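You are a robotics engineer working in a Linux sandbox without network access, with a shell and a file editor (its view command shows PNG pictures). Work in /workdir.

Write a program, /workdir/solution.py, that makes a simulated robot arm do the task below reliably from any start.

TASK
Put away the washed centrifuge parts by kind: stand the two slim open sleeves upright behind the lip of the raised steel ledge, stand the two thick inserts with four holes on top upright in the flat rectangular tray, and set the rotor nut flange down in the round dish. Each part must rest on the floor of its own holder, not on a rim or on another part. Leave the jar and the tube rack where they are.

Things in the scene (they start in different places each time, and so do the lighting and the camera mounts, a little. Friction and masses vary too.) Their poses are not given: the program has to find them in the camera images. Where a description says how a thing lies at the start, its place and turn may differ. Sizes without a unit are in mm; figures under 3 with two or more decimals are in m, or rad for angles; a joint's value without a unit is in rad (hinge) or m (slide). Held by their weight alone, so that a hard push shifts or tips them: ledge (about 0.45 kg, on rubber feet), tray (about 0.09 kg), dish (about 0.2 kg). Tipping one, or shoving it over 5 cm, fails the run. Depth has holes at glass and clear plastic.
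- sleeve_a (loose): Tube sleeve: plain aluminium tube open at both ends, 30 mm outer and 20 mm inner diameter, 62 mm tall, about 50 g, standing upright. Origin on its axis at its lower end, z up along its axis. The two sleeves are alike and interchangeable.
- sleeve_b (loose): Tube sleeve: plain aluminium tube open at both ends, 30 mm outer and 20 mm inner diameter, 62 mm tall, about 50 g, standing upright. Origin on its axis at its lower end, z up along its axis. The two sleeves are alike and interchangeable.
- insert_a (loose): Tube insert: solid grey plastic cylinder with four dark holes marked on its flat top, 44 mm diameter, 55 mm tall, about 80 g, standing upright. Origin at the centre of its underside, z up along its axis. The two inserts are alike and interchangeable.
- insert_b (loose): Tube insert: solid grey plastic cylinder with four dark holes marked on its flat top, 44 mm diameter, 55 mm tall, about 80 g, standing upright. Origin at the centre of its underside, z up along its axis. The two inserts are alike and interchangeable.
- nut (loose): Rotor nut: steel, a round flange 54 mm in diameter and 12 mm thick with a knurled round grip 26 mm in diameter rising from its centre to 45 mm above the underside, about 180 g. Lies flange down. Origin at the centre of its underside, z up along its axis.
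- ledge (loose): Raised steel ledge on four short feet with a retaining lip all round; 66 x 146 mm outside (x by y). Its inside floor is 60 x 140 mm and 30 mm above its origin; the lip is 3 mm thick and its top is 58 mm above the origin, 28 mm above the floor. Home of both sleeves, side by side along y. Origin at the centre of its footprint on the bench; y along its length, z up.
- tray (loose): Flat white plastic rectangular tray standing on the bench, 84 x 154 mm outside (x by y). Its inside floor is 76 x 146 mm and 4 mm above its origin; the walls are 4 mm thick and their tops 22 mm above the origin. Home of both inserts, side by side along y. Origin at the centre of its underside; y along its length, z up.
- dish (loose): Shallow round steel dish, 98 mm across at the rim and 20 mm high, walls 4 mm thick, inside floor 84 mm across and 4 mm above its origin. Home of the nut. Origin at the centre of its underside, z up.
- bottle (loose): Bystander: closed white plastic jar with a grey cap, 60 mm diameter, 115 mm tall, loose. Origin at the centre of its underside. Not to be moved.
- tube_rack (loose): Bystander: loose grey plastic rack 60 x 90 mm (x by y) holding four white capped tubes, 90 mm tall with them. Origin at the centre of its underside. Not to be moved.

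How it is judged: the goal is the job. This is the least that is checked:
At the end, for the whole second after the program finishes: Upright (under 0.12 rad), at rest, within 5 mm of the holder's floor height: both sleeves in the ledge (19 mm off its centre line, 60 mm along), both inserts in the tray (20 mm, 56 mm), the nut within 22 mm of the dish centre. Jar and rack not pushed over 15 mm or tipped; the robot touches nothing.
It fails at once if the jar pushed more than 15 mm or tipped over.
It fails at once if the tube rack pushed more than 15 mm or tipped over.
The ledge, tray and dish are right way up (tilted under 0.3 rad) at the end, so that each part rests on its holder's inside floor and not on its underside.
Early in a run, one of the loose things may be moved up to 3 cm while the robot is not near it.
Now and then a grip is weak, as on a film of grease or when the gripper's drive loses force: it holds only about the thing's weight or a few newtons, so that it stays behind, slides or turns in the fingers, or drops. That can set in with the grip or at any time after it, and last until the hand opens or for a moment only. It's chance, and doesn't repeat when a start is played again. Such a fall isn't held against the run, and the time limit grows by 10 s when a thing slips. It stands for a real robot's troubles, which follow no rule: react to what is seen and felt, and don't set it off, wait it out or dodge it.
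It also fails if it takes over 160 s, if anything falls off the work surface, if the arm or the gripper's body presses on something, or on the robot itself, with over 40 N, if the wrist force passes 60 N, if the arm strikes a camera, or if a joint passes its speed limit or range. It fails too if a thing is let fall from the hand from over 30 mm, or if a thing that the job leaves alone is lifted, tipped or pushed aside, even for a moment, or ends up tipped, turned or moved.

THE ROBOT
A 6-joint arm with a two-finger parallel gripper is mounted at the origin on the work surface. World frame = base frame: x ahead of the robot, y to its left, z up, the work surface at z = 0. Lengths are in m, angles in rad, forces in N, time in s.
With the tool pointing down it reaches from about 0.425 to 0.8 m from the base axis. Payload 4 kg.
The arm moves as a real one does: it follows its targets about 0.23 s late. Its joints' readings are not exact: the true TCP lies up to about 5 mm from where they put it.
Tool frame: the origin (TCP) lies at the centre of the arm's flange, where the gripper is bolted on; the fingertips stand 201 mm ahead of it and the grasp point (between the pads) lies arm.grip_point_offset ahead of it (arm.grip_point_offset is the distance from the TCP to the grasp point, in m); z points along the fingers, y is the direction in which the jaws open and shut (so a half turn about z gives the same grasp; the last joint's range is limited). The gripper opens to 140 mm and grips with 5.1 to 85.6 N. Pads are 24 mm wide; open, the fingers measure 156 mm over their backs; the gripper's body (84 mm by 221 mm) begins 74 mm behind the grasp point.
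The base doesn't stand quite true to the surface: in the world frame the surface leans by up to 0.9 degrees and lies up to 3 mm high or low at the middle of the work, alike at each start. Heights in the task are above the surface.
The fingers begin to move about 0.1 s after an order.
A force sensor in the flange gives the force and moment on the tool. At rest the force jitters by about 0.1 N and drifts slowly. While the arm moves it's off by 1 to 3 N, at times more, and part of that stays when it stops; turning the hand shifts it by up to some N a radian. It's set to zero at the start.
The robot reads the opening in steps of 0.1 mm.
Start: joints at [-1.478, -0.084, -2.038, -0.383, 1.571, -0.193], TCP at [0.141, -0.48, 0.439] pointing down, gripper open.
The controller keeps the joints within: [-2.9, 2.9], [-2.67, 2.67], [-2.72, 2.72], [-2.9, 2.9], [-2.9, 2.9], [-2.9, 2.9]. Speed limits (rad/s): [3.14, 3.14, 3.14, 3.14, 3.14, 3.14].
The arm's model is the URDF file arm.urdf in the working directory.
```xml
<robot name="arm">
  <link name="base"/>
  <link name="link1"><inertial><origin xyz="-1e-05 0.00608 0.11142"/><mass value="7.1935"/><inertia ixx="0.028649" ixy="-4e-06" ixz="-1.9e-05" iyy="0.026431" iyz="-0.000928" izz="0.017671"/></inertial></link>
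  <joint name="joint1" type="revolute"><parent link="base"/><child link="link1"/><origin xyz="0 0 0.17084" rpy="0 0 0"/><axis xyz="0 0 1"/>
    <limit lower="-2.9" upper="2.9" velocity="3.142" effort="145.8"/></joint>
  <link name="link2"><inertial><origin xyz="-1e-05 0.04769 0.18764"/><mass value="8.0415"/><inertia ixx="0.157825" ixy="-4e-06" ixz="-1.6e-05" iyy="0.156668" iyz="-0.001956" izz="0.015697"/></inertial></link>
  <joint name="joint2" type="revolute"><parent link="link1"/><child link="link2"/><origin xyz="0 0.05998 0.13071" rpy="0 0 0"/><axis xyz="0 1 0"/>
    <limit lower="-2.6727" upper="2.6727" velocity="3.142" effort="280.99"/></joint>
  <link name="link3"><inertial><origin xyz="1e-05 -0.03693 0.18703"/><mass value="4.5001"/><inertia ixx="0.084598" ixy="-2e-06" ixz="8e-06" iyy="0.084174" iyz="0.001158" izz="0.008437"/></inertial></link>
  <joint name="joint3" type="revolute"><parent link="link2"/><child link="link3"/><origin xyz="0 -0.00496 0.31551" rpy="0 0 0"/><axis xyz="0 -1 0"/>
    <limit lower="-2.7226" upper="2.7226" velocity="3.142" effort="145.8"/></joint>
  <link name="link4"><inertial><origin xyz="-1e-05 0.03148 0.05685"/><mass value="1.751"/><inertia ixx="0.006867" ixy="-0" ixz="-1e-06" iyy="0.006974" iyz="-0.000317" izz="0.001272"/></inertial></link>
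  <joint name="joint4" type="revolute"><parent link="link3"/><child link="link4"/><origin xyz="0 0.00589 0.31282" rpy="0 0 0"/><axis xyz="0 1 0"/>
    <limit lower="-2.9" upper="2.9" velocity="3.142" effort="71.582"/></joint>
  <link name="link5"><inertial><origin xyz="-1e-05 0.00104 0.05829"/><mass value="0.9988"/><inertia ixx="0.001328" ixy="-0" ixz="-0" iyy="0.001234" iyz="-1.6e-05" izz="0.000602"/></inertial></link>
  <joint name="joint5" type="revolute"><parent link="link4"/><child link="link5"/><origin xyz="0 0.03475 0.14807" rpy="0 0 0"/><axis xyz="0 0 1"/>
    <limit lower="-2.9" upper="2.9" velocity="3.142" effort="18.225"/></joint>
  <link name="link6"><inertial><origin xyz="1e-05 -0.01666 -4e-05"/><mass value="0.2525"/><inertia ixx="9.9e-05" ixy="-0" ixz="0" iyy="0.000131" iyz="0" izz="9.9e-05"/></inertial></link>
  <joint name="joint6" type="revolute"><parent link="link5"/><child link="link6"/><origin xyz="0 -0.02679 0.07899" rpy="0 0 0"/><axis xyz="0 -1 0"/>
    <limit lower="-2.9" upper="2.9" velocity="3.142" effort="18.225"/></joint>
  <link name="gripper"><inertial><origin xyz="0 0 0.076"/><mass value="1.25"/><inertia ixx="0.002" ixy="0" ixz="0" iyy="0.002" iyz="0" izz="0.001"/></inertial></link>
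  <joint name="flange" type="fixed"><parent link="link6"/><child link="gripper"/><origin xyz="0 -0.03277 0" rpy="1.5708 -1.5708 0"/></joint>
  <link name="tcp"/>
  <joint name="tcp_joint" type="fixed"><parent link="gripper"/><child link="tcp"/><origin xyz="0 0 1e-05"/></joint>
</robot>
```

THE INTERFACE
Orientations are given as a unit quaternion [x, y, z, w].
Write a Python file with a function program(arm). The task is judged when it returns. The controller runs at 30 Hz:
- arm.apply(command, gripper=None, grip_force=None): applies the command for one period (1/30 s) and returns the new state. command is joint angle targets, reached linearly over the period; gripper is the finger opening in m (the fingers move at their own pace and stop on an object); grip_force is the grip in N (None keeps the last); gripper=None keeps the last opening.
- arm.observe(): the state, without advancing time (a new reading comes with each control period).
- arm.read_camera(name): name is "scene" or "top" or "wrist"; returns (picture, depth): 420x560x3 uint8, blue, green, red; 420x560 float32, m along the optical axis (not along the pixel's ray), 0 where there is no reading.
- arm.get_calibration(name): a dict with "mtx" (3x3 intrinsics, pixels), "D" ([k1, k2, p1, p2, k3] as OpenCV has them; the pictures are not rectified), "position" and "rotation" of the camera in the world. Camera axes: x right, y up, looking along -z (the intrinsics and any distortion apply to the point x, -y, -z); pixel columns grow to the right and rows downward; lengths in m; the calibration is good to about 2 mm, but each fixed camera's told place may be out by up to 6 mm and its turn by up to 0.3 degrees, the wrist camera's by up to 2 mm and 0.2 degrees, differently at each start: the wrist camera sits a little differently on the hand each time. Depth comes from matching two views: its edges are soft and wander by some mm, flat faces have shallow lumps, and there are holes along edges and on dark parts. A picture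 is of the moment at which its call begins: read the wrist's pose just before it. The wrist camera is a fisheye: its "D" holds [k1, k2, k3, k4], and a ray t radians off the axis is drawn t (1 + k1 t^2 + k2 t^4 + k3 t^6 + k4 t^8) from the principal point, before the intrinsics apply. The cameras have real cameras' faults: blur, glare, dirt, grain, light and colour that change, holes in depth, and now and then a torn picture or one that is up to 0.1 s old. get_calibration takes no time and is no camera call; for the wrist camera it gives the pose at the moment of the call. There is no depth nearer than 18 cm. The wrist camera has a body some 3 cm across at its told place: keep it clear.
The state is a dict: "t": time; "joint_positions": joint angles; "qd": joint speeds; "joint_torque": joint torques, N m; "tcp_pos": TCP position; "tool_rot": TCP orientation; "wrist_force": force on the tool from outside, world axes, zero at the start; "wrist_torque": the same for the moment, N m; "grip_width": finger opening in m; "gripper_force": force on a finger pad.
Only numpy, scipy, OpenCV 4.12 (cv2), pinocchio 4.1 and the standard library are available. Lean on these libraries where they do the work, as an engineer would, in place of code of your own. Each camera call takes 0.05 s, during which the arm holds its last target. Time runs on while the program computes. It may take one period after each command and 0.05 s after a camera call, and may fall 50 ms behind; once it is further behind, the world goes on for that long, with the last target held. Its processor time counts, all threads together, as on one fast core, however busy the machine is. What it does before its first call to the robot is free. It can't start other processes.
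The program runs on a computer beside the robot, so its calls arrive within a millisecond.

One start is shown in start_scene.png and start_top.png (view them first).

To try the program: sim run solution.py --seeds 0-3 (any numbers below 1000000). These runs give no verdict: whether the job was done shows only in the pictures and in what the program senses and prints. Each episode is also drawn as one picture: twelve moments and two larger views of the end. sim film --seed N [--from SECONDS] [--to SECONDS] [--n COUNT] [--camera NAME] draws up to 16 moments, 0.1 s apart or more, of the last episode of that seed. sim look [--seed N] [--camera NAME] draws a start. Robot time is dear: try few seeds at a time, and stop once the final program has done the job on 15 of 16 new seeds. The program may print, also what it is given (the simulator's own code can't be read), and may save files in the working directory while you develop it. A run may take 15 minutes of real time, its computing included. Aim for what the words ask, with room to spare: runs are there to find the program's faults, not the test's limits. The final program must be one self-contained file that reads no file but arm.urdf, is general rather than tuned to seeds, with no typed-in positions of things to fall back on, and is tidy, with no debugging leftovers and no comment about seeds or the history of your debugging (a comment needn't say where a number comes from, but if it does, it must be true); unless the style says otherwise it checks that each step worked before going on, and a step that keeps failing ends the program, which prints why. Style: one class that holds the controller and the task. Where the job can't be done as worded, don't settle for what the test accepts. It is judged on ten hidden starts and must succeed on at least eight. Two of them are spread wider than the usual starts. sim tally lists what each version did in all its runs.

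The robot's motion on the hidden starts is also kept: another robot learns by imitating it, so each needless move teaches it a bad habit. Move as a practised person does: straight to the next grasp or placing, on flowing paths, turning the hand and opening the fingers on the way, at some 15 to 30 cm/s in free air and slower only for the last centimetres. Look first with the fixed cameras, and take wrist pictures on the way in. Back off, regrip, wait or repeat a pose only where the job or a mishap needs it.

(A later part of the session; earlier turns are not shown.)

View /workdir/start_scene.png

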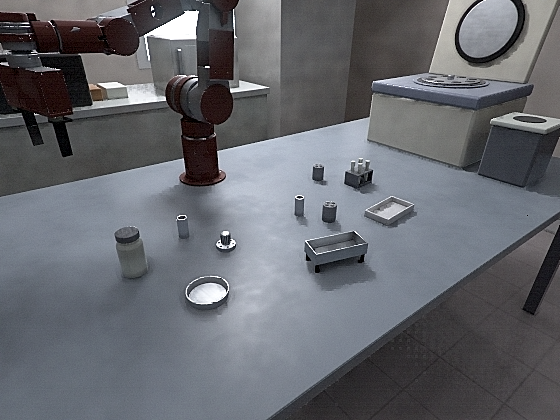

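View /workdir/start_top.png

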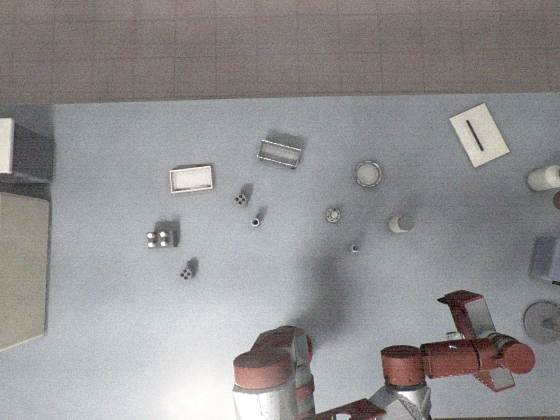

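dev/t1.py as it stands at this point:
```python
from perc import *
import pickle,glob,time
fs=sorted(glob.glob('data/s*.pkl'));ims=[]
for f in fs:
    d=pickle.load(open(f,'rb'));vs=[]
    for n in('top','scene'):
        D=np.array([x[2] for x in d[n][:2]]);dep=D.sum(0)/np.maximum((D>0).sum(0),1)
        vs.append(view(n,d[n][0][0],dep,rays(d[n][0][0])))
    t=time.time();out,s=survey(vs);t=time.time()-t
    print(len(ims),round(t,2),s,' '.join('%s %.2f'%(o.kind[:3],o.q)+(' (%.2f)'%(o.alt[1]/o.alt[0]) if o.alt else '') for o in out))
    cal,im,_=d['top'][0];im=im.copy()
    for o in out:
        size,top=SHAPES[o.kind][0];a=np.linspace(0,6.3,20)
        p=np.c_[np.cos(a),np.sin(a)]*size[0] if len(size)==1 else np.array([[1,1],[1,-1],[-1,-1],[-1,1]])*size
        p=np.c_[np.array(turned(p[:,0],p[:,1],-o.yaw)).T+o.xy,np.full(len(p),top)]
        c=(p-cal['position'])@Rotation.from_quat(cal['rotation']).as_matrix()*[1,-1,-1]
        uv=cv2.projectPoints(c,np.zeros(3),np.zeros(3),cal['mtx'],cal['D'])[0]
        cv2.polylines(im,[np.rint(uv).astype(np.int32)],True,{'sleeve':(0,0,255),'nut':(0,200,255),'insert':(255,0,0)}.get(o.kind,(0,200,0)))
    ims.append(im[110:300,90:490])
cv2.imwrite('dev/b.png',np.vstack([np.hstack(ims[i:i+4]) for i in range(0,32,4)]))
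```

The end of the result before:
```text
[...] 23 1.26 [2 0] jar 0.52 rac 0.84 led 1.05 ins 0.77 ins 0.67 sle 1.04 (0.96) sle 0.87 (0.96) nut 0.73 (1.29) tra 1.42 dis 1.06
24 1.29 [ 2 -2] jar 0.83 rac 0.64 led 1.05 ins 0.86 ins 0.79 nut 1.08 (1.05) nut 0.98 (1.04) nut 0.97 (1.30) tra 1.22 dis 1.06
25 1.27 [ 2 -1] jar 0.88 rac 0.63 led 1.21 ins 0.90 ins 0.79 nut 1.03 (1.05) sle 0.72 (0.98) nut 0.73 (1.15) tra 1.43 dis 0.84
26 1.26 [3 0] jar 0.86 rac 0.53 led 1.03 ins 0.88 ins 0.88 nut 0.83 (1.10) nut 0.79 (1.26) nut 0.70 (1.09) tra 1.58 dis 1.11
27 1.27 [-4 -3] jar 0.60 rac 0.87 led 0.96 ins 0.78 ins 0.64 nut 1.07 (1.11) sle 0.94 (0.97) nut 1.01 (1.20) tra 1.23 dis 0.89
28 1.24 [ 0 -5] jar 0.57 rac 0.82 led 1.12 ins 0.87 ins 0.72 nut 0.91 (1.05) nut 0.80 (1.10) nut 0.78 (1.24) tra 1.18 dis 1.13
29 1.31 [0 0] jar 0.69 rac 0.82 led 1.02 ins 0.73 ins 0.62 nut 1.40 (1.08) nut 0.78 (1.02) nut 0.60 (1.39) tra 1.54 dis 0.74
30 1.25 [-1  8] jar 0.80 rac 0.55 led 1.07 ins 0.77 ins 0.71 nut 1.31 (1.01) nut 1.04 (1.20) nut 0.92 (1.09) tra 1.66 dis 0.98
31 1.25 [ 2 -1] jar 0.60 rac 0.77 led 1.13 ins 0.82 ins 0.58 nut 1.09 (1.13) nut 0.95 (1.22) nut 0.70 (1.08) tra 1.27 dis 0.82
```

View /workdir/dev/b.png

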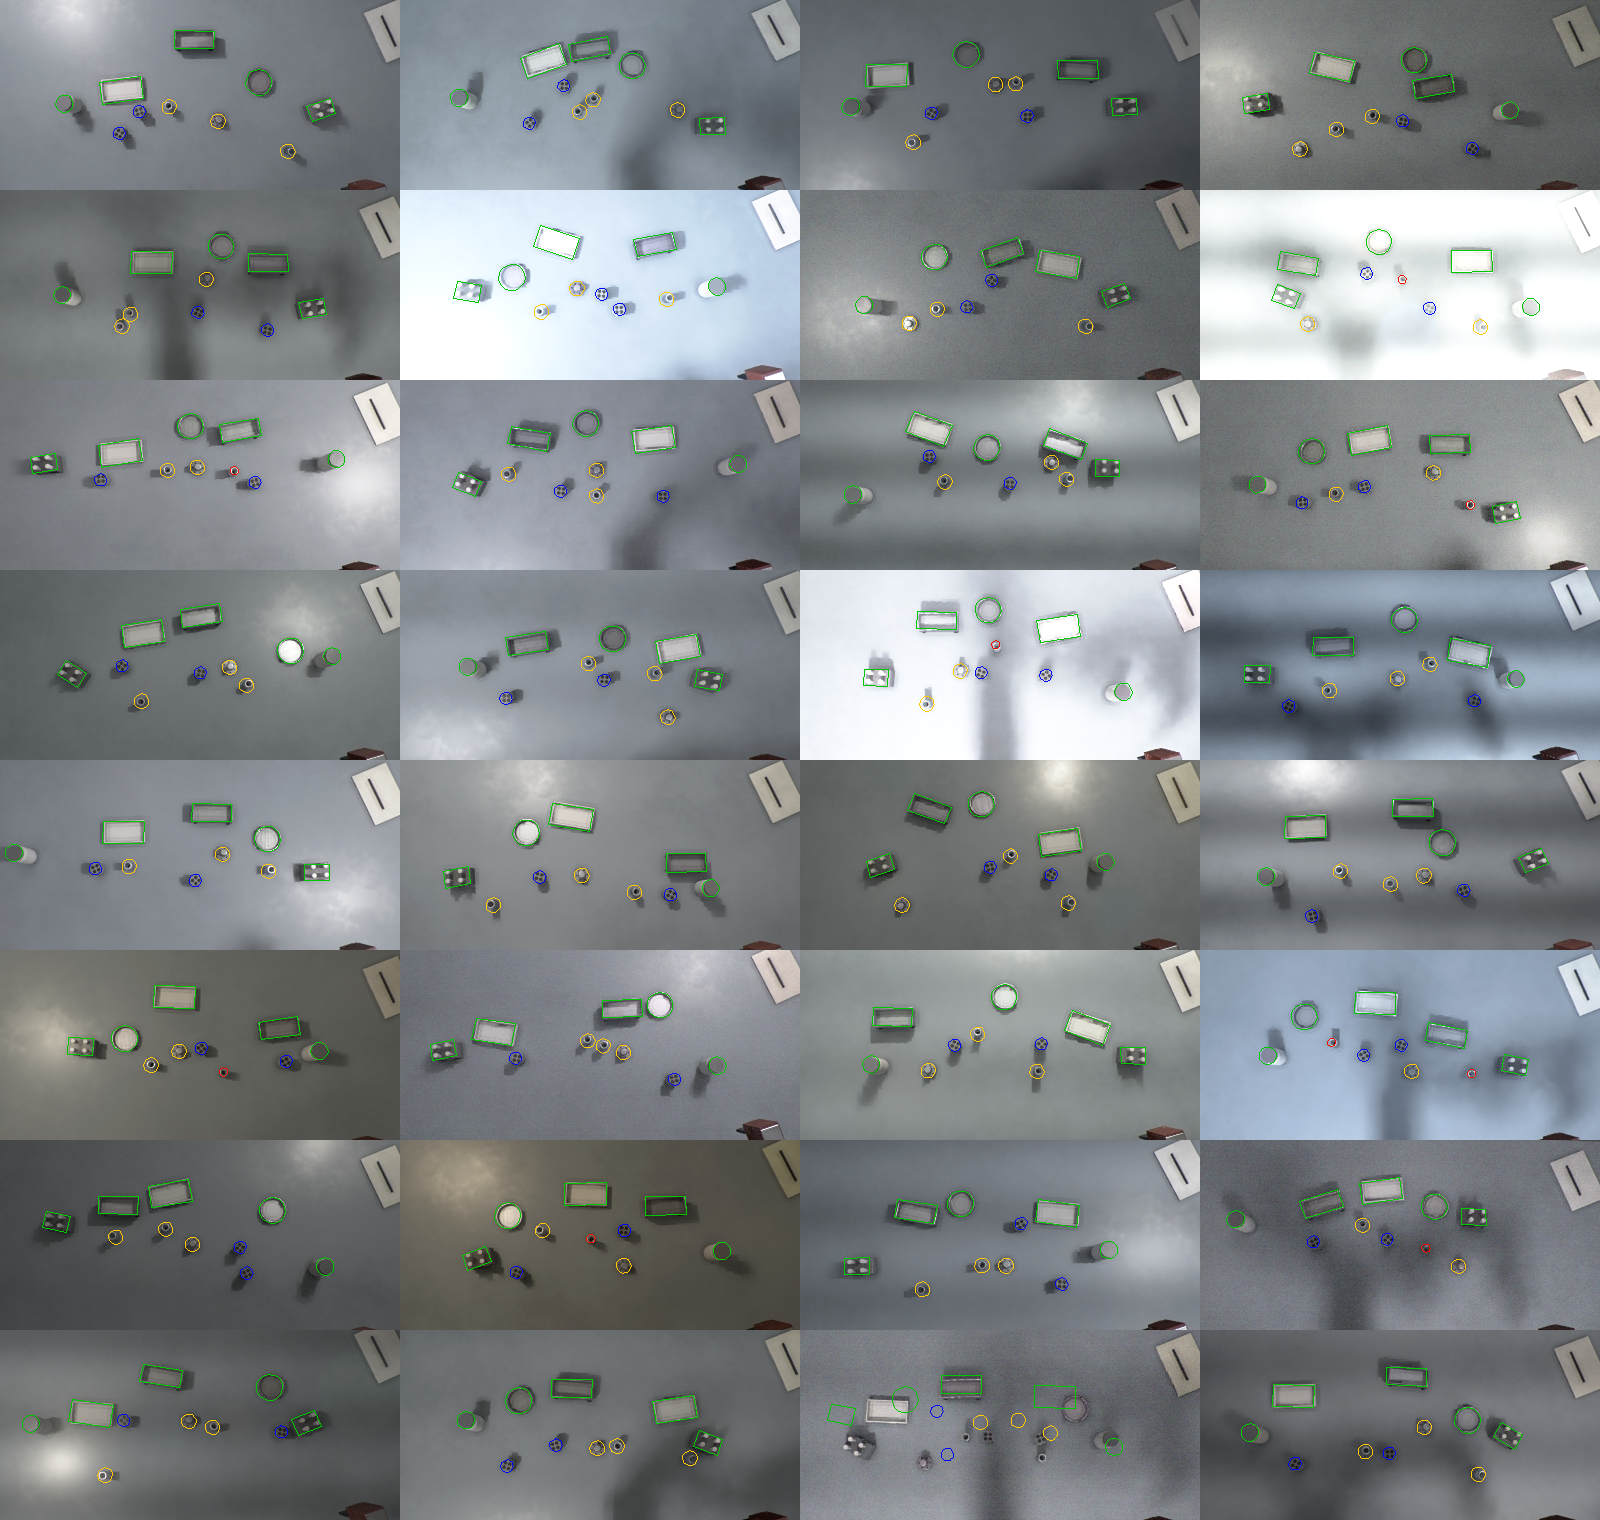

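```bash
cd /workdir; rm data/sweep_1799223109094.pkl
cat > solution.py <<'E'
"""Put the washed centrifuge parts away: sleeves in the ledge, inserts in the tray, nut in the dish.

Things are found by matching their known top-view shapes against height maps made from depth:
first with the two fixed cameras, then again and again with the wrist camera on the way in.
Motion is a sum of overlapping smooth strokes, so that a new sighting bends the path without a stop.

A hand pose is [x, y, z, yaw, pitch] of the point between the fingertips. The wrist camera sits on
the side that yaw points to, and a positive pitch swings the fingers away from that side.
"""
from functools import lru_cache
from itertools import permutations
from types import SimpleNamespace as Record

import cv2
import numpy as np
import pinocchio as pin
from scipy.spatial.transform import Rotation

# Top views as layers painted in order: (radius,) or (half x, half y), and the layer's height.
SHAPES = {
    "jar": [((0.030,), 0.115)],
    "rack": [((0.030, 0.045), 0.062)],
    "ledge": [((0.033, 0.073), 0.058), ((0.030, 0.070), 0.030)],
    "insert": [((0.022,), 0.055)],
    "sleeve": [((0.015,), 0.062), ((0.008,), 0.030)],
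    "nut": [((0.027,), 0.012), ((0.013,), 0.045)],
    "tray": [((0.042, 0.077), 0.022), ((0.038, 0.073), 0.004)],
    "dish": [((0.049,), 0.020), ((0.044,), 0.004)],
}
HEIGHT = {"jar": 0.115, "rack": 0.090, "ledge": 0.058, "insert": 0.055,
          "sleeve": 0.062, "nut": 0.045, "tray": 0.022, "dish": 0.020}
HOME = {"sleeve": "ledge", "insert": "tray", "nut": "dish"}
FLOOR = {"ledge": 0.030, "tray": 0.004, "dish": 0.004}
SLOTS = {"ledge": (-0.035, 0.035), "tray": (-0.037, 0.037), "dish": (0.0,)}  # along the holder
GRIP_WIDTH = {"sleeve": 0.030, "insert": 0.044, "nut": 0.026}

# Height maps.
CELL = 0.003
CORNER = np.array([0.15, -0.72])
GRID = (260, 480)
GRID_X = CORNER[0] + CELL * np.arange(GRID[0])[:, None]
GRID_Y = CORNER[1] + CELL * np.arange(GRID[1])[None, :]
BLUR = {"top": 0.005, "scene": 0.0025, "wrist": 0.0018}  # softness of each camera's depth edges
SEARCH = 0.045  # how far from its last place a thing is looked for

# The hand.
TIP = 0.201  # flange to fingertips
FINGER_LENGTH = 0.085  # fingertips to the gripper's body
FINGER_HALF_WIDTH = 0.013
FINGER_THICKNESS = 0.009
BODY_HALF = (0.042, 0.111)
GRIP_FORCE = 20.0
GRIP_DEPTHS = (0.025, 0.019, 0.014)  # fingertips below the part's top, best first
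ENTRY_GAP = 0.012  # between each pad and the part, going in
EXIT_GAP = 0.007  # and coming out
TOUCH_FORCE = 4.0
BUMP_FORCE = 12.0

# Motion.
PERIOD = 1 / 30
SPEED = 0.28
CLIMB_SPEED = 0.20
ENTRY_SPEED = 0.10
TOUCH_SPEED = 0.015
ACCELERATION = 0.6
TURN_RADIUS = 0.2  # counts a turn of the hand as a length
MIN_RADIUS = 0.42
MAX_TRIES = 4


def turned(x, y, angle):
    """Coordinates of (x, y) in a frame turned by angle."""
    c, s = np.cos(angle), np.sin(angle)
    return c * x + s * y, c * y - s * x


def edge_distance(size, x, y):
    """Signed distance to the outline of a disc or rectangle, negative inside."""
    if len(size) == 1:
        return np.hypot(x, y) - size[0]
    dx, dy = np.abs(x) - size[0], np.abs(y) - size[1]
    return np.hypot(np.maximum(dx, 0), np.maximum(dy, 0)) + np.minimum(np.maximum(dx, dy), 0)


def footprint_distance(thing, x, y):
    return edge_distance(SHAPES[thing.kind][0][0], *turned(x - thing.xy[0], y - thing.xy[1], thing.yaw))


def is_round(kind):
    return len(SHAPES[kind][0][0]) == 1


@lru_cache(maxsize=None)
def template(kind, degrees, blur):
    """A thing's height map as a camera with the given blur sees it."""
    half = 2 * int(np.ceil((np.linalg.norm(SHAPES[kind][0][0]) + 0.006) / CELL / 2))
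    axis = np.arange(-3 * half - 1, 3 * half + 2) * CELL / 3
    x, y = turned(axis[:, None], axis[None, :], np.radians(degrees))
    heights = np.zeros(x.shape, np.float32)
    for size, height in SHAPES[kind]:
        heights[edge_distance(size, x, y) <= 0] = height
    return cv2.GaussianBlur(heights, (0, 0), 3 * blur / CELL)[1::3, 1::3].copy()


@lru_cache(maxsize=None)
def outline(kind):
    """Points along a thing's upper edges, in its own frame."""
    layers = SHAPES[kind] if kind == "nut" else [(SHAPES[kind][0][0], HEIGHT[kind])]
    rings = []
    for size, height in layers:
        angle = np.linspace(0, 2 * np.pi, 24 if len(size) == 1 else 56, endpoint=False)
        ring = np.c_[np.cos(angle), np.sin(angle)]
        if len(size) == 2:
            ring /= np.abs(ring).max(axis=1, keepdims=True)
        rings.append(np.c_[ring * size, np.full(len(ring), height)])
    return np.vstack(rings)


def match_gain(heights, weights, shape):
    """For every cell, the squared error saved by putting the shape there instead of bare bench."""
    return (cv2.filter2D(weights * heights, -1, 2 * shape, borderType=cv2.BORDER_CONSTANT)
            - cv2.filter2D(weights, -1, shape * shape, borderType=cv2.BORDER_CONSTANT))


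def peak_offset(before, at, after):
    """Where a parabola through three samples peaks, relative to the middle one."""
    return float(np.clip(0.5 * (before - after) / min(before - 2 * at + after, -1e-12), -1, 1))


def pixel_rays(calibration):
    """Each pixel's ray in the camera's frame, scaled to unit depth."""
    mtx, distortion = np.asarray(calibration["mtx"]), np.asarray(calibration["D"])
    pixels = np.mgrid[:420, :560][::-1].reshape(2, -1).T[:, None].astype(np.float64)
    undistort = cv2.fisheye.undistortPoints if len(distortion) == 4 else cv2.undistortPoints
    x, y = undistort(np.ascontiguousarray(pixels), mtx, distortion)[:, 0].T
    return np.c_[x, -y, -np.ones_like(x)].reshape(420, 560, 3).astype(np.float32)


def hand_rotation(yaw, pitch):
    return pin.rpy.rpyToMatrix(np.pi, pitch, yaw)


def stroke_time(length, speed):
    """Duration and ramp time of a stroke."""
    length = max(length, 1e-6)
    ramp = max(min(speed / ACCELERATION, np.sqrt(length / ACCELERATION)), 0.15)
    return max(length / speed, ramp) + ramp, ramp


def progress(t, duration, ramp):
    """Share of a stroke done at time t: steady speed between two cosine ramps."""
    def ramped(t):
        inside = np.clip(t, 0, ramp)
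        return (inside - ramp / np.pi * np.sin(np.pi * inside / ramp)) / 2 + np.maximum(t - ramp, 0)
    return (ramped(t) - ramped(t - duration + ramp)) / (duration - ramp)


class PartSorter:
    """The controller and the task."""

    def __init__(self, arm):
        cv2.setNumThreads(1)
        self.model = pin.buildModelFromUrdf("arm.urdf")
        self.data = self.model.createData()
        self.tcp_frame = self.model.getFrameId("tcp")
        for kind in SHAPES:
            for degrees in [0] if is_round(kind) else range(0, 180, 3):
                for blur in BLUR.values():
                    template(kind, degrees, blur)

        self.arm = arm
        self.rays = {name: pixel_rays(arm.get_calibration(name)) for name in BLUR}
        self.state = arm.observe()
        self.joints = np.array(self.state["joint_positions"])
        self.opening = self.state["grip_width"]
        self.velocity = np.zeros(3)
        self.rest_force = np.zeros(3)
        rotation = Rotation.from_quat(self.state["tool_rot"]).as_matrix()
        self.origin = np.r_[self.tip(), np.arctan2(rotation[1, 0], rotation[0, 0]), 0.0]
        self.strokes = []
        self.clock = 0.0

        self.things = []
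        self.planes = [np.zeros(3)]  # the bench, as the last wrist pictures saw it
        self.held = None
        self.hang = 0.0  # how far the held part reaches below the fingertips

    # ---------------------------------------------------------------- control

    def tip(self):
        axis = Rotation.from_quat(self.state["tool_rot"]).apply([0, 0, 1])
        return self.state["tcp_pos"] + TIP * axis

    def solve(self, pose, joints):
        """Joint angles for a hand pose, starting from the given ones; None if there are none."""
        rotation = hand_rotation(pose[3], pose[4])
        position = pose[:3] - TIP * rotation[:, 2]
        for _ in range(40):
            jacobian = pin.computeFrameJacobian(self.model, self.data, joints, self.tcp_frame,
                                                pin.LOCAL_WORLD_ALIGNED)
            frame = pin.updateFramePlacement(self.model, self.data, self.tcp_frame)
            error = np.r_[position - frame.translation, pin.log3(rotation @ frame.rotation.T)]
            if np.linalg.norm(error) < 1e-5:
                return joints if np.all(np.abs(joints) < self.model.upperPositionLimit - 0.05) else None
            change = np.linalg.solve(jacobian.T @ jacobian + 1e-5 * np.eye(6), jacobian.T @ error)
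            joints = joints + change / max(1.0, np.abs(change).max() / 0.3)
        return None

    def add_stroke(self, change, duration, ramp, delay=0.0, bow=(0.0, 0.0)):
        self.strokes.append(Record(change=np.asarray(change, float), start=self.clock + delay,
                                   duration=duration, ramp=ramp, bow=np.r_[bow, 0, 0, 0]))

    def shift(self, change, speed):
        """Add a straight stroke to whatever motion is under way; returns its duration."""
        length = np.linalg.norm(np.r_[change[:3], TURN_RADIUS * np.asarray(change[3:])])
        duration, ramp = stroke_time(length, speed)
        self.add_stroke(change, duration, ramp)
        return duration

    def target(self, clock):
        pose = self.origin.copy()
        for stroke in self.strokes:
            share = progress(clock - stroke.start, stroke.duration, stroke.ramp)
            pose += share * stroke.change + 4 * share * (1 - share) * stroke.bow
        return pose

    def goal(self):
        return self.origin + sum(stroke.change for stroke in self.strokes)

    def halt(self, at_hand=False):
        """End all strokes at the present target or, after a contact, where the hand really is."""
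        self.origin, self.strokes = self.target(self.clock), []
        if at_hand:
            self.origin[:3] = self.tip()

    def step(self):
        """One control period. Time spent on a picture is made up, so that the speed stays even."""
        self.clock += PERIOD + min(self.arm.observe()["t"] - self.state["t"], 0.05)
        for stroke in [s for s in self.strokes if s.start + s.duration <= self.clock]:
            self.origin = self.origin + stroke.change
        self.strokes = [s for s in self.strokes if s.start + s.duration > self.clock]
        joints = self.solve(self.target(self.clock), self.joints)
        if joints is None:
            raise RuntimeError("the path leaves the arm's reach")
        self.joints = self.joints + np.clip(joints - self.joints, -0.085, 0.085)
        tip, time = self.tip(), self.state["t"]
        self.state = self.arm.apply(self.joints, gripper=self.opening, grip_force=GRIP_FORCE)
        self.velocity = (self.tip() - tip) / (self.state["t"] - time)
        self.rest_force += 0.06 * self.push()

    def push(self):
        """The outside force on the hand, without the sensor's slow drift."""
        return self.state["wrist_force"] - self.rest_force

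    def finish(self, tolerance=0.002, force=BUMP_FORCE):
        """Run until the hand has arrived. False if it met something, and has stopped there."""
        deadline = max([s.start + s.duration for s in self.strokes], default=self.clock) + 1.0
        while self.clock < deadline and (self.strokes or np.linalg.norm(self.tip() - self.origin[:3]) > tolerance):
            self.step()
            if self.push()[2] > force or np.linalg.norm(self.push()) > BUMP_FORCE:
                self.halt(at_hand=True)
                return False
        return True

    def move_fingers(self, opening):
        """Open or shut, and wait until the fingers are there or have stopped on something."""
        self.opening = opening
        for count in range(45):
            width = self.state["grip_width"]
            self.step()
            stopped = count > 5 and abs(self.state["grip_width"] - width) < 0.0003
            if stopped or abs(self.state["grip_width"] - opening) < 0.003:
                break

    def has_part(self, part):
        return abs(self.state["grip_width"] - GRIP_WIDTH[part.kind]) < 0.004

    # ------------------------------------------------------------- perception

    def view(self, name):
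        """Take a picture and turn its depth into a map of heights above the bench."""
        calibration = self.arm.get_calibration(name)
        picture, depth = self.arm.read_camera(name)
        valid = depth > 0
        if name == "wrist":  # the hand is too near for depth, and has a false fringe
            hand = cv2.morphologyEx((~valid).astype(np.uint8), cv2.MORPH_OPEN, np.ones((5, 5)))
            valid &= cv2.dilate(hand, np.ones((5, 5))) == 0
        rotation = Rotation.from_quat(calibration["rotation"]).as_matrix()
        points = (self.rays[name][valid] * depth[valid][:, None]) @ rotation.T + calibration["position"]
        cells = np.rint((points[:, :2] - CORNER) / CELL).astype(int)
        keep = (cells >= 0).all(1) & (cells < GRID).all(1) & (points[:, 2] > -0.04) & (points[:, 2] < 0.15)
        points, cells = points[keep], cells[keep]
        if len(points) < 2000:
            return None

        basis, z = np.c_[points[::11, :2], np.ones(len(points[::11]))], points[::11, 2]
        residual = z - np.median(z)
        for tolerance in (0.012, 0.006, 0.004):
            flat = np.abs(residual) < tolerance
            plane = np.linalg.lstsq(basis[flat], z[flat], rcond=None)[0]
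            residual = z - basis @ plane
        points[:, 2] -= points[:, :2] @ plane[:2] + plane[2]

        heights = np.full(GRID[0] * GRID[1], -1, np.float32)
        np.maximum.at(heights, cells[:, 0] * GRID[1] + cells[:, 1], points[:, 2].astype(np.float32))
        weights = (heights > -1).astype(np.float32).reshape(GRID)
        heights = heights.reshape(GRID) * weights
        cover = cv2.blur(weights, (3, 3))
        gaps = (weights == 0) & (cover > 0.4)
        heights[gaps] = cv2.blur(heights, (3, 3))[gaps] / cover[gaps]
        weights[gaps] = 1
        return Record(heights=heights, weights=weights, blur=BLUR[name], plane=plane,
                      points=points, picture=picture, calibration=calibration)

    def fixed_views(self):
        """Both fixed cameras' maps, slid onto each other to take out their mounting errors."""
        top, scene = self.view("top"), self.view("scene")
        if top is None or scene is None:
            return [view for view in (top, scene) if view is not None]
        first, second = (np.clip(view.heights, 0, 0.06) for view in (top, scene))
        overlap = cv2.matchTemplate(cv2.GaussianBlur(second, (0, 0), 1.5), first[8:-8, 8:-8], cv2.TM_CCORR)
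        offset = np.array(np.unravel_index(overlap.argmax(), overlap.shape)) - 8
        for view, cells in ((top, offset // 2), (scene, offset // 2 - offset)):
            view.heights = np.roll(view.heights, cells, (0, 1))
            view.weights = np.roll(view.weights, cells, (0, 1))
        return [top, scene]

    def survey(self):
        """Find all ten things with the fixed cameras, the bulkiest first. True if all are clear."""
        views = self.fixed_views()
        if not views:
            return False
        x, y = GRID_X[::2], GRID_Y[:, ::2]
        free = (np.abs(np.hypot(x, y) - 0.625) < 0.295).astype(np.float32)
        self.things = []
        for kind in ("jar", "rack", "ledge", "insert", "insert", "sleeve", "sleeve", "sleeve", "tray", "dish"):
            candidates = []
            for degrees in [0] if is_round(kind) else range(0, 180, 15):
                gain = sum(match_gain(view.heights[::2, ::2], view.weights[::2, ::2] * free,
                                      template(kind, degrees, view.blur)[::2, ::2]) for view in views)
                candidates.append((gain.max(), degrees, np.unravel_index(gain.argmax(), gain.shape)))
            _, degrees, cell = max(candidates)
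            thing = Record(kind=kind, xy=CORNER + 2 * CELL * np.array(cell), yaw=np.radians(degrees),
                           base=0.0, inside=None, slot=None, sightings=[], seen=-np.inf, tries=0)
            found = self.match(views, thing, 0.012)
            if found is None:
                return False
            thing.xy, thing.yaw, thing.top = found.xy, found.yaw, found.top
            self.things.append(thing)
            free *= footprint_distance(thing, x, y) > 0.012
        min((t for t in self.things if t.kind == "sleeve"), key=lambda t: t.top).kind = "nut"
        return True

    def match(self, views, thing, reach):
        """Fit a thing's shape near its last place, with all other things blanked out."""
        half = len(template(thing.kind, 0, BLUR["top"])) // 2
        span = half + int(reach / CELL)
        centre = np.rint((thing.xy - CORNER) / CELL).astype(int)
        rows, columns = (slice(max(c - span, 0), max(c + span + 1, 0)) for c in centre)
        x, y = GRID_X[rows], GRID_Y[:, columns]
        if sum(view.weights[rows, columns].sum() for view in views) < 50:
            return None
        free = np.ones((x.size, y.size), np.float32)
        for other in self.things:
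            if other is not thing and other is not self.held and np.linalg.norm(other.xy - thing.xy) < 0.22:
                distance = footprint_distance(other, x, y)
                free *= (distance < -0.010 if other is thing.inside else distance > 0.005)
        ceiling = max(HEIGHT[thing.kind], 0.062 if thing.kind == "nut" else 0) + 0.012
        maps = []
        for view in views:
            heights = np.maximum(view.heights[rows, columns] - np.float32(thing.base), 0)
            maps.append((heights, view.weights[rows, columns] * free * (heights < ceiling), view.blur))

        middle = 3 * round(np.degrees(thing.yaw) / 3)
        turns = [0] if is_round(thing.kind) else list(range(middle - 12, middle + 13, 3))
        distance = np.hypot(x - thing.xy[0], y - thing.xy[1])
        prior = (distance <= reach) * (1 - 0.1 * distance / reach)
        gains = np.array([sum(match_gain(h, w, template(thing.kind, turn % 180, blur)) for h, w, blur in maps)
                          for turn in turns])
        k, i, j = np.unravel_index((gains * prior).argmax(), gains.shape)
        if not (half <= i < x.size - half and half <= j < y.size - half):
            return None

        patch = np.s_[i - half:i + half + 1, j - half:j + half + 1]
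        shapes = [template(thing.kind, turns[k] % 180, blur) for _, _, blur in maps]
        in_sight = sum((w[patch] * shape ** 2).sum() for (_, w, _), shape in zip(maps, shapes))
        if in_sight < 0.3 * sum((shape ** 2).sum() for shape in shapes) or gains[k, i, j] < 0.3 * in_sight:
            return None
        heights, weights, _ = maps[-1]
        crown = heights[patch][(shapes[-1] > 0.6 * shapes[-1].max()) & (weights[patch] > 0)]
        xy = np.array([x[i, 0] + CELL * peak_offset(*gains[k, i - 1:i + 2, j]),
                       y[0, j] + CELL * peak_offset(*gains[k, i, j - 1:j + 2])])
        return Record(xy=xy, yaw=np.radians(turns[k]), top=np.percentile(crown, 85) if crown.size else 0.0,
                      share=in_sight / sum((shape ** 2).sum() for shape in shapes), fit=gains[k, i, j] / in_sight)

    def look(self):
        """Take a wrist picture and update every thing that it shows well.

        A picture may be late, which misplaces things while the hand moves fast, so such sightings
        are outvoted by their neighbours; those from a slow hand stand alone.
        """
        steady = np.linalg.norm(self.velocity[:2]) < 0.05
        camera = self.tip()[:2]
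        view = self.view("wrist")
        if view is None:
            return None
        self.planes = self.planes[-2:] + [view.plane]
        for thing in self.things:
            distance = np.linalg.norm(thing.xy - camera)
            if thing is self.held or distance > 0.33:
                continue
            found = self.match([view], thing, SEARCH)
            if found is None or (found.share < 0.7 and distance > 0.1):
                continue
            if steady and found.share > 0.6 and distance < 0.15:
                thing.sightings = [found, found]
            else:
                earlier = thing.sightings[-2:] or [Record(xy=thing.xy, yaw=thing.yaw, top=found.top)]
                thing.sightings = earlier + [found]
            thing.xy, thing.yaw, thing.top = (
                np.median([getattr(s, field) for s in thing.sightings], axis=0) for field in ("xy", "yaw", "top"))
            thing.seen = self.clock
        return view

    def bench(self, xy):
        return float(np.median(np.array(self.planes) @ np.r_[xy[:2], 1]))

    def find(self, kind):
        return next(thing for thing in self.things if thing.kind == kind)

    # --------------------------------------------------------------- planning

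    def obstacles(self, *ignored):
        """Edge points of the things on the bench: x, y, height, and 1 for a bystander."""
        points = []
        for thing in self.things:
            if thing is not self.held and not any(thing is other for other in ignored):
                x, y, z = outline(thing.kind).T
                x, y = turned(x, y, -thing.yaw)
                points.append(np.c_[x + thing.xy[0], y + thing.xy[1], z + thing.base,
                                    np.full(len(x), thing.kind in ("jar", "rack"))])
        return np.vstack(points)

    @staticmethod
    def clearance(points, tip, yaw, opening, pitch=0.0):
        """Room between the hand and the points. Room below counts more: heights are known best."""
        x, y, z = ((points[:, :3] - tip) @ hand_rotation(yaw, pitch)).T
        jaw = np.abs(y) - (opening + FINGER_THICKNESS) / 2
        fingers = np.maximum(edge_distance((FINGER_HALF_WIDTH, FINGER_THICKNESS / 2), x, jaw), 2 * z)
        body = np.maximum(edge_distance(BODY_HALF, x, y), 2 * (z + FINGER_LENGTH))
        return min(fingers.min(), body.min())

    def best_yaw(self, points, tip, opening, coming_from):
        """The hand's turn with room to spare, little turning and the camera outward; and its cost."""
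        points = points[np.hypot(*(points[:, :2] - tip[:2]).T) < 0.15]
        outward = np.arctan2(tip[1], tip[0])
        yaws = outward + np.radians(np.arange(-100, 101, 5))
        room = np.array([self.clearance(points, tip, yaw, opening) if len(points) else 1.0 for yaw in yaws])
        cost = (np.maximum(0.014 - room, 0) / 0.003) ** 2 + 0.6 * (yaws - outward) ** 2 + 0.6 * (yaws - coming_from) ** 2
        return yaws[cost.argmin()], cost.min()

    def slot_xy(self, kind, slot):
        holder = self.find(HOME[kind])
        return holder.xy + slot * np.array([-np.sin(holder.yaw), np.cos(holder.yaw)])

    def free_slots(self, kind):
        return [s for s in SLOTS[HOME[kind]] if not any(t.kind == kind and t.slot == s for t in self.things)]

    def plan_grip(self, part, slot):
        """How deep to grip a part, and the hand's turn at both ends, so that it meets nothing."""
        points, width = self.obstacles(part), GRIP_WIDTH[part.kind]
        plans = []
        for rank, depth in enumerate(GRIP_DEPTHS):
            hang = HEIGHT[part.kind] - depth
            pick, pick_cost = self.best_yaw(points, np.r_[part.xy, part.base + hang],
                                            width + 2 * ENTRY_GAP, self.goal()[3])
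            place, place_cost = self.best_yaw(points, np.r_[self.slot_xy(part.kind, slot), FLOOR[HOME[part.kind]] + hang],
                                              width + 2 * EXIT_GAP, pick)
            plans.append(Record(part=part, slot=slot, hang=hang, yaw=pick, cost=pick_cost + place_cost + 2.0 * rank))
            if plans[-1].cost < 2.0 * (rank + 1):
                break
        return min(plans, key=lambda plan: plan.cost)

    def next_job(self, parts):
        """The first move of the shortest round, putting off parts that are still hemmed in."""
        slots = {kind: [(s, self.slot_xy(kind, s)) for s in self.free_slots(kind)] for kind in HOME}
        start, shortest = self.goal()[:2], {}
        for order in permutations(range(len(parts))):
            for flips in ((a, b) for a in (1, -1) for b in (1, -1)):
                queues = {kind: slots[kind][::flip] for kind, flip in zip(HOME, flips + (1,))}
                stops = [queues[parts[i].kind].pop() for i in order]
                path = [start] + [xy for i, (_, end) in zip(order, stops) for xy in (parts[i].xy, end)]
                length = np.hypot(*np.diff(path, axis=0).T).sum()
                first = (order[0], stops[0][0])
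                shortest[first] = min(length, shortest.get(first, np.inf))
        best, best_cost = None, np.inf
        for (index, slot), length in sorted(shortest.items(), key=lambda item: item[1]):
            if length < best_cost:
                plan = self.plan_grip(parts[index], slot)
                cost = length + 0.1 * max(plan.cost - 4, 0)
                if cost < best_cost:
                    best, best_cost = plan, cost
        return best

    def start_trip(self, goal):
        """Up, across and down as three strokes, overlapped as far as the things below allow."""
        start = self.goal()
        across = (goal - start) * [1, 1, 0, 1, 1]
        length = np.linalg.norm(np.r_[across[:2], TURN_RADIUS * across[3:]])
        middle = (start[:2] + goal[:2]) / 2
        radius = np.linalg.norm(middle)
        bow = middle / radius * max(min(MIN_RADIUS, np.hypot(*goal[:2])) - radius, 0)

        shares = np.linspace(0, 1, 41)
        path = start + shares[:, None] * across
        path[:, :2] += (4 * shares * (1 - shares))[:, None] * bow
        points = self.obstacles()
        x, y = turned(points[:, 0] - path[:, :1], points[:, 1] - path[:, 1:2], path[:, 3:4])
        margin = 0.02 + 0.025 * points[:, 3]
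        reach = max(self.opening, self.state["grip_width"]) / 2 + FINGER_THICKNESS
        below = self.hang + 0.028 if self.held else 0.018
        needed = np.maximum(
            np.where(edge_distance((0.027 if self.held else FINGER_HALF_WIDTH, reach), x, y) < margin,
                     points[:, 2], 0).max(axis=1) + below,
            np.where(edge_distance(BODY_HALF, x, y) < margin, points[:, 2], 0).max(axis=1) + 0.02 - FINGER_LENGTH)
        needed += self.bench(middle)
        crest = max(needed.max() + min(0.012, 0.05 * length), start[2], goal[2] + min(0.03, 0.2 * length))

        duration, ramp = stroke_time(length, SPEED)
        time = np.arange(0, duration, PERIOD)
        share = progress(time, duration, ramp)
        under_way = (share * length > 0.002) & ((1 - share) * length > 0.002)
        time, needed = time[under_way], np.interp(share[under_way], shares, needed) - 1e-6

        def overlap(end, time):
            """The longest stroke from height end to the crest, and how early it must begin."""
            shortest, ramp = stroke_time(crest - end, CLIMB_SPEED)
            for lead in np.arange(0.2 if crest - end > 0.005 else 0.0, shortest + 0.1, 0.05):
                for span in np.linspace(max(shortest, lead + duration * 0.6), shortest, 5):
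                    if np.all(end + (crest - end) * progress(time + lead, span, ramp) >= needed):
                        return span, ramp, lead
            return shortest, ramp, shortest

        up, up_ramp, lead = overlap(start[2], time)
        down, down_ramp, lag = overlap(goal[2], duration - time)
        self.add_stroke([0, 0, crest - start[2], 0, 0], up, up_ramp)
        self.add_stroke(across, duration, ramp, lead, bow)
        self.add_stroke([0, 0, goal[2] - crest, 0, 0], down, down_ramp, max(lead + duration + lag - down, 0))

    # ------------------------------------------------------------------- task

    def travel(self, aim, thing, on_rising=None):
        """Go to the pose that aim() gives, correcting it with wrist pictures of thing on the way.

        Returns, with the hand still sinking, as soon as a picture from a slow hand confirms the aim.
        False if the held part is lost, the hand is stopped or the thing is not where it should be.
        """
        self.start_trip(aim())
        distance = np.linalg.norm(self.goal()[:2] - self.tip()[:2])
        marks = [mark for mark in (0.26, 0.14, 0.06) if mark < distance - 0.02]
        rise_to, last_look, close_looks = self.tip()[2] + 0.04, -np.inf, 0
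        while close_looks < 5:
            self.step()
            if (self.held and not self.has_part(self.held)) or np.linalg.norm(self.push()) > BUMP_FORCE:
                self.halt(at_hand=True)
                return False
            distance = np.linalg.norm(self.goal()[:2] - self.tip()[:2])
            close = distance < 0.008 and np.linalg.norm(self.velocity[:2]) < 0.05
            close = (close or not self.strokes) and abs(self.target(self.clock)[3] - self.goal()[3]) < 0.02
            risen = on_rising is not None and (self.tip()[2] > rise_to or close)
            if self.clock < last_look + 0.2 or not (close or risen or (marks and distance < marks[0])):
                continue
            marks, last_look = [mark for mark in marks if mark < distance], self.clock
            self.look()
            if risen:
                on_rising()
                on_rising = None
            change = aim() - self.goal()
            self.shift(change, ENTRY_SPEED)
            if close:
                close_looks += 1
                if thing.seen == self.clock and np.linalg.norm(change[:2]) < 0.005 and abs(change[3]) < 0.05:
                    return True
        return False

    def hover(self, xy, yaw, height, lowest, opening, *ignored):
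        """A pose above xy. It keeps the given turn unless the hand then lacks room further down."""
        points, tip = self.obstacles(*ignored), np.r_[xy, lowest]
        if self.clearance(points, tip, yaw, opening) < 0.006:
            yaw = self.best_yaw(points, tip, opening, yaw)[0]
        return np.r_[xy, self.bench(xy) + height, yaw, 0.0]

    def pick(self, job):
        part = job.part
        opening = GRIP_WIDTH[part.kind] + 2 * ENTRY_GAP

        def aim():
            pose = self.hover(part.xy, job.yaw, part.base + HEIGHT[part.kind] + 0.018,
                              part.base + job.hang, opening, part)
            job.yaw = pose[3]
            return pose

        def open_hand():
            self.opening = opening

        if not self.travel(aim, part, open_hand):
            return False
        self.shift([0, 0, self.bench(part.xy) + part.base + job.hang - self.goal()[2], 0, 0], ENTRY_SPEED)
        if not self.finish(tolerance=0.004):
            return False
        self.move_fingers(0.0)
        if not self.has_part(part):
            return False
        self.held, self.hang = part, job.hang
        return True

    def place(self, job):
        part, holder = job.part, self.find(HOME[job.part.kind])
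        opening, lowest = GRIP_WIDTH[part.kind] + 2 * EXIT_GAP, FLOOR[holder.kind] + job.hang
        job.yaw = self.best_yaw(self.obstacles(), np.r_[self.slot_xy(part.kind, job.slot), lowest], opening, job.yaw)[0]

        def aim():
            pose = self.hover(self.slot_xy(part.kind, job.slot), job.yaw,
                              HEIGHT[holder.kind] + job.hang + 0.02, lowest, opening)
            job.yaw = pose[3]
            return pose

        if not self.travel(aim, holder):
            return False
        self.set_down(self.bench(self.goal()) + lowest)
        if not self.has_part(part):
            return False
        self.move_fingers(opening)
        part.xy, part.base, part.inside, part.slot = self.tip()[:2], FLOOR[holder.kind], holder, job.slot
        part.sightings, self.held = [], None
        return True

    def set_down(self, z):
        """Sink to just above z, then creep until the part is felt to stand."""
        duration = self.shift([0, 0, z + 0.003 - self.goal()[2], 0, 0], ENTRY_SPEED)
        self.add_stroke([0, 0, -0.012, 0, 0], 0.012 / TOUCH_SPEED + 0.1, 0.1, duration - 0.15)
        return not self.finish(force=TOUCH_FORCE)

    def run(self):
        if not any(self.survey() for _ in range(MAX_TRIES)):
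            raise RuntimeError("the fixed cameras do not show all the parts and holders")
        while parts := [t for t in self.things if t.kind in HOME and t.slot is None]:
            job = self.next_job(parts)
            if not (self.pick(job) and self.place(job)):
                raise RuntimeError("mishap with " + job.part.kind)
        self.shift([0, 0, 0.07, 0, 0], CLIMB_SPEED)
        self.finish()
        self.look()


def program(arm):
    try:
        PartSorter(arm).run()
    except RuntimeError as reason:
        print("Stopped:", reason)
E
cat > dev/tail.py <<'E'

import pickle, time as _time, os as _os
np.set_printoptions(precision=4,suppress=True,linewidth=200)
class Dev(PartSorter):
    def __init__(s,arm):
        s.log=[];s.pics=[];s.msgs=[];super().__init__(arm)
    def say(s,*a): s.msgs.append(' '.join(['%.2f'%s.state['t']]+[str(x) for x in a]))
    def step(s):
        super().step();s.log.append((s.state,s.target(s.clock),s.tip(),s.push().copy()))
    def view(s,name):
        arm=s.arm
        class P:
            def get_calibration(_,n): _.c=arm.get_calibration(n);return _.c
            def read_camera(_,n): r=arm.read_camera(n);s.pics.append((s.state['t'],n,_.c,r[0],r[1]));return r
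        s.arm=P()
        try: return super().view(name)
        finally: s.arm=arm
    def look(s):
        t=_time.process_time();v=super().look()
        s.say('  look %dms v=%.2f z=%.3f b=%.1f'%((_time.process_time()-t)*1e3,np.linalg.norm(s.velocity[:2]),s.tip()[2],1e3*(s.planes[-1]@np.r_[s.goal()[:2],1])),' | '.join('%s %.0f,%.0f h%.0f s%.1f f%.1f'%(x.kind[:3],*(x.sightings[-1].xy*1e3),x.sightings[-1].top*1e3,x.sightings[-1].share,x.sightings[-1].fit) for x in s.things if x.seen==s.clock))
        return v
    def survey(s):
        r=super().survey();s.say('survey',r,' | '.join('%s %.0f,%.0f h%.0f'%(x.kind[:3],*(x.xy*1e3),x.top*1e3) for x in s.things));return r
def _wrap(n):
    f=getattr(PartSorter,n)
    def g(s,*a,**k):
        r=f(s,*a,**k);x=a[0] if a else None
        x=getattr(x,'part',x)
        s.say(n.upper(),getattr(x,'kind',''),'->',r if not isinstance(r,Record) else {k:v for k,v in vars(r).items() if np.size(v)<7},'tip',s.tip(),'yaw %.2f'%s.goal()[3],'w %.1f'%(s.state['grip_width']*1e3),('dz %.1f'%((s.tip()[2]-a[0])*1e3) if n=='set_down' else ''));return r
    setattr(Dev,n,g)
for _n in ('pick','place','set_down','recover','stand_up','fit_part','shows_holes','locate','turn_upright'):
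    if hasattr(PartSorter,_n): _wrap(_n)
#HOOK
def program(arm):
    d=Dev(arm)
    try: d.run();d.say('DONE')
    except RuntimeError as e: d.say('Stopped:',e)
    except Exception:
        import traceback;d.say(traceback.format_exc())
    name='data/run_%d'%int(abs(d.pics[0][2]['position'][1])*1e7)
    print(name);print('\n'.join(m for m in d.msgs if '  look' not in m))
    open(name+'.txt','w').write('\n'.join(d.msgs))
    pickle.dump(dict(log=d.log,pics=d.pics),open(name+'.pkl','wb'))
E
cat > dev/t2.py <<'E'
import sys;sys.path.insert(0,'.')
from solution import *
import pickle,glob,time
class Fake:
    def __init__(s,d):s.d=d;s.k=0
    def observe(s):return s.d['s']
    def get_calibration(s,n):return s.d.get(n,s.d['top'])[0][0]
    def read_camera(s,n):return s.d[n][s.k][1:]
for f in sorted(glob.glob('data/s*.pkl')):
    a=Fake(pickle.load(open(f,'rb')));t0=time.time();p=PartSorter(a);ref=None;o=''
    for k in range(3):
        a.k=k;t=time.time();r=p.survey();t=time.time()-t
        if not r:o+=' FAIL%d'%len(p.things);continue
        if ref is None:ref=p.things
        e=max(min(np.linalg.norm(x.xy-y.xy) for y in ref if y.kind==x.kind) for x in p.things)
        o+=' e%.0f %s'%(e*1e3,sorted(round(float(x.top)*1e3) for x in p.things[5:8]))
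    t1=time.time();j=p.next_job([x for x in p.things if x.kind in HOME])
    print('%.2f %.2f'%(t,time.time()-t1),o,j.part.kind,round(j.cost,1))
E
python3 dev/t2.py
```

```text
0.43 0.01  e0 [39, 53, 56] e4 [45, 53, 58] e3 [40, 56, 61] sleeve 0.4
0.45 0.01  e0 [42, 55, 59] e5 [42, 57, 58] e3 [43, 56, 56] nut 0.3
0.44 0.01  e0 [42, 58, 58] e4 [41, 54, 57] e2 [42, 52, 56] insert 0.8
0.44 0.01  e0 [33, 51, 58] e4 [36, 53, 59] e4 [34, 54, 55] insert 0.6
0.44 0.01  e0 [39, 53, 54] e5 [39, 57, 57] e3 [40, 55, 58] insert 0.5
0.43 0.01  e0 [39, 49, 56] e4 [39, 51, 58] e4 [38, 48, 57] sleeve 0.2
0.46 0.01  e0 [37, 54, 58] e3 [37, 50, 60] e4 [38, 55, 59] sleeve 0.3
0.43 0.01  e0 [34, 58, 59] e5 [33, 56, 60] e5 [31, 57, 61] sleeve 0.8
0.43 0.01  e0 [39, 55, 59] e3 [39, 54, 58] e4 [41, 57, 58] insert 0.7
0.45 0.01  e0 [43, 52, 59] e3 [41, 56, 59] e4 [44, 53, 59] insert 0.2
0.44 0.01  e0 [45, 55, 57] e3 [44, 56, 59] e4 [45, 56, 58] sleeve 0.2
0.43 0.01  e0 [45, 60, 60] e3 [42, 58, 63] e4 [44, 59, 61] sleeve 0.2
0.44 0.01  e0 [46, 54, 58] e4 [45, 53, 57] e4 [47, 54, 58] sleeve 0.4
0.44 0.01  e0 [40, 57, 59] e5 [40, 58, 59] e3 [40, 58, 58] nut 0.3
0.45 0.01  e0 [42, 54, 57] e2 [41, 55, 59] e3 [40, 55, 58] insert 0.3
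0.45 0.01  e0 [39, 52, 55] e4 [40, 56, 57] e3 [40, 54, 56] insert 0.7
0.45 0.01  e0 [38, 55, 60] e3 [40, 54, 62] e2 [40, 56, 62] sleeve 0.3
0.45 0.01  e0 [40, 52, 58] e3 [39, 54, 60] e5 [41, 54, 57] insert 0.4
0.44 0.01  e0 [36, 56, 61] e4 [39, 54, 61] e4 [36, 58, 60] sleeve 0.6
0.46 0.01  e0 [41, 59, 60] e5 [39, 56, 58] e4 [39, 56, 58] insert 0.7
0.44 0.01  e0 [38, 53, 58] e3 [40, 56, 57] e3 [39, 54, 57] insert 0.5
0.46 0.01  e0 [38, 56, 60] e5 [38, 57, 60] e4 [39, 56, 59] insert 0.8
0.45 0.01  e0 [40, 56, 58] e2 [40, 57, 58] e2 [39, 56, 59] sleeve 0.8
0.46 0.01  e0 [41, 60, 61] e2 [39, 59, 62] e2 [38, 58, 61] sleeve 0.2
0.44 0.01  e0 [40, 56, 56] e2 [41, 55, 58] e4 [41, 55, 60] insert 0.5
0.44 0.01  e0 [40, 55, 58] e3 [43, 56, 57] e3 [43, 55, 56] nut 0.8
0.43 0.01  e0 [42, 53, 57] e3 [38, 51, 56] e2 [42, 51, 55] insert 0.2
0.45 0.01  e0 [46, 56, 58] e4 [43, 57, 58] e3 [42, 55, 57] nut 0.3
0.47 0.01  e0 [39, 48, 59] e3 [37, 52, 58] e6 [41, 47, 59] insert 0.8
0.43 0.01  e0 [35, 54, 62] e3 [33, 55, 65] e3 [36, 55, 64] sleeve 0.4
0.43 0.01  e0 [44, 53, 56] e2 [39, 53, 56] e4 [41, 55, 55] sleeve 0.3
```

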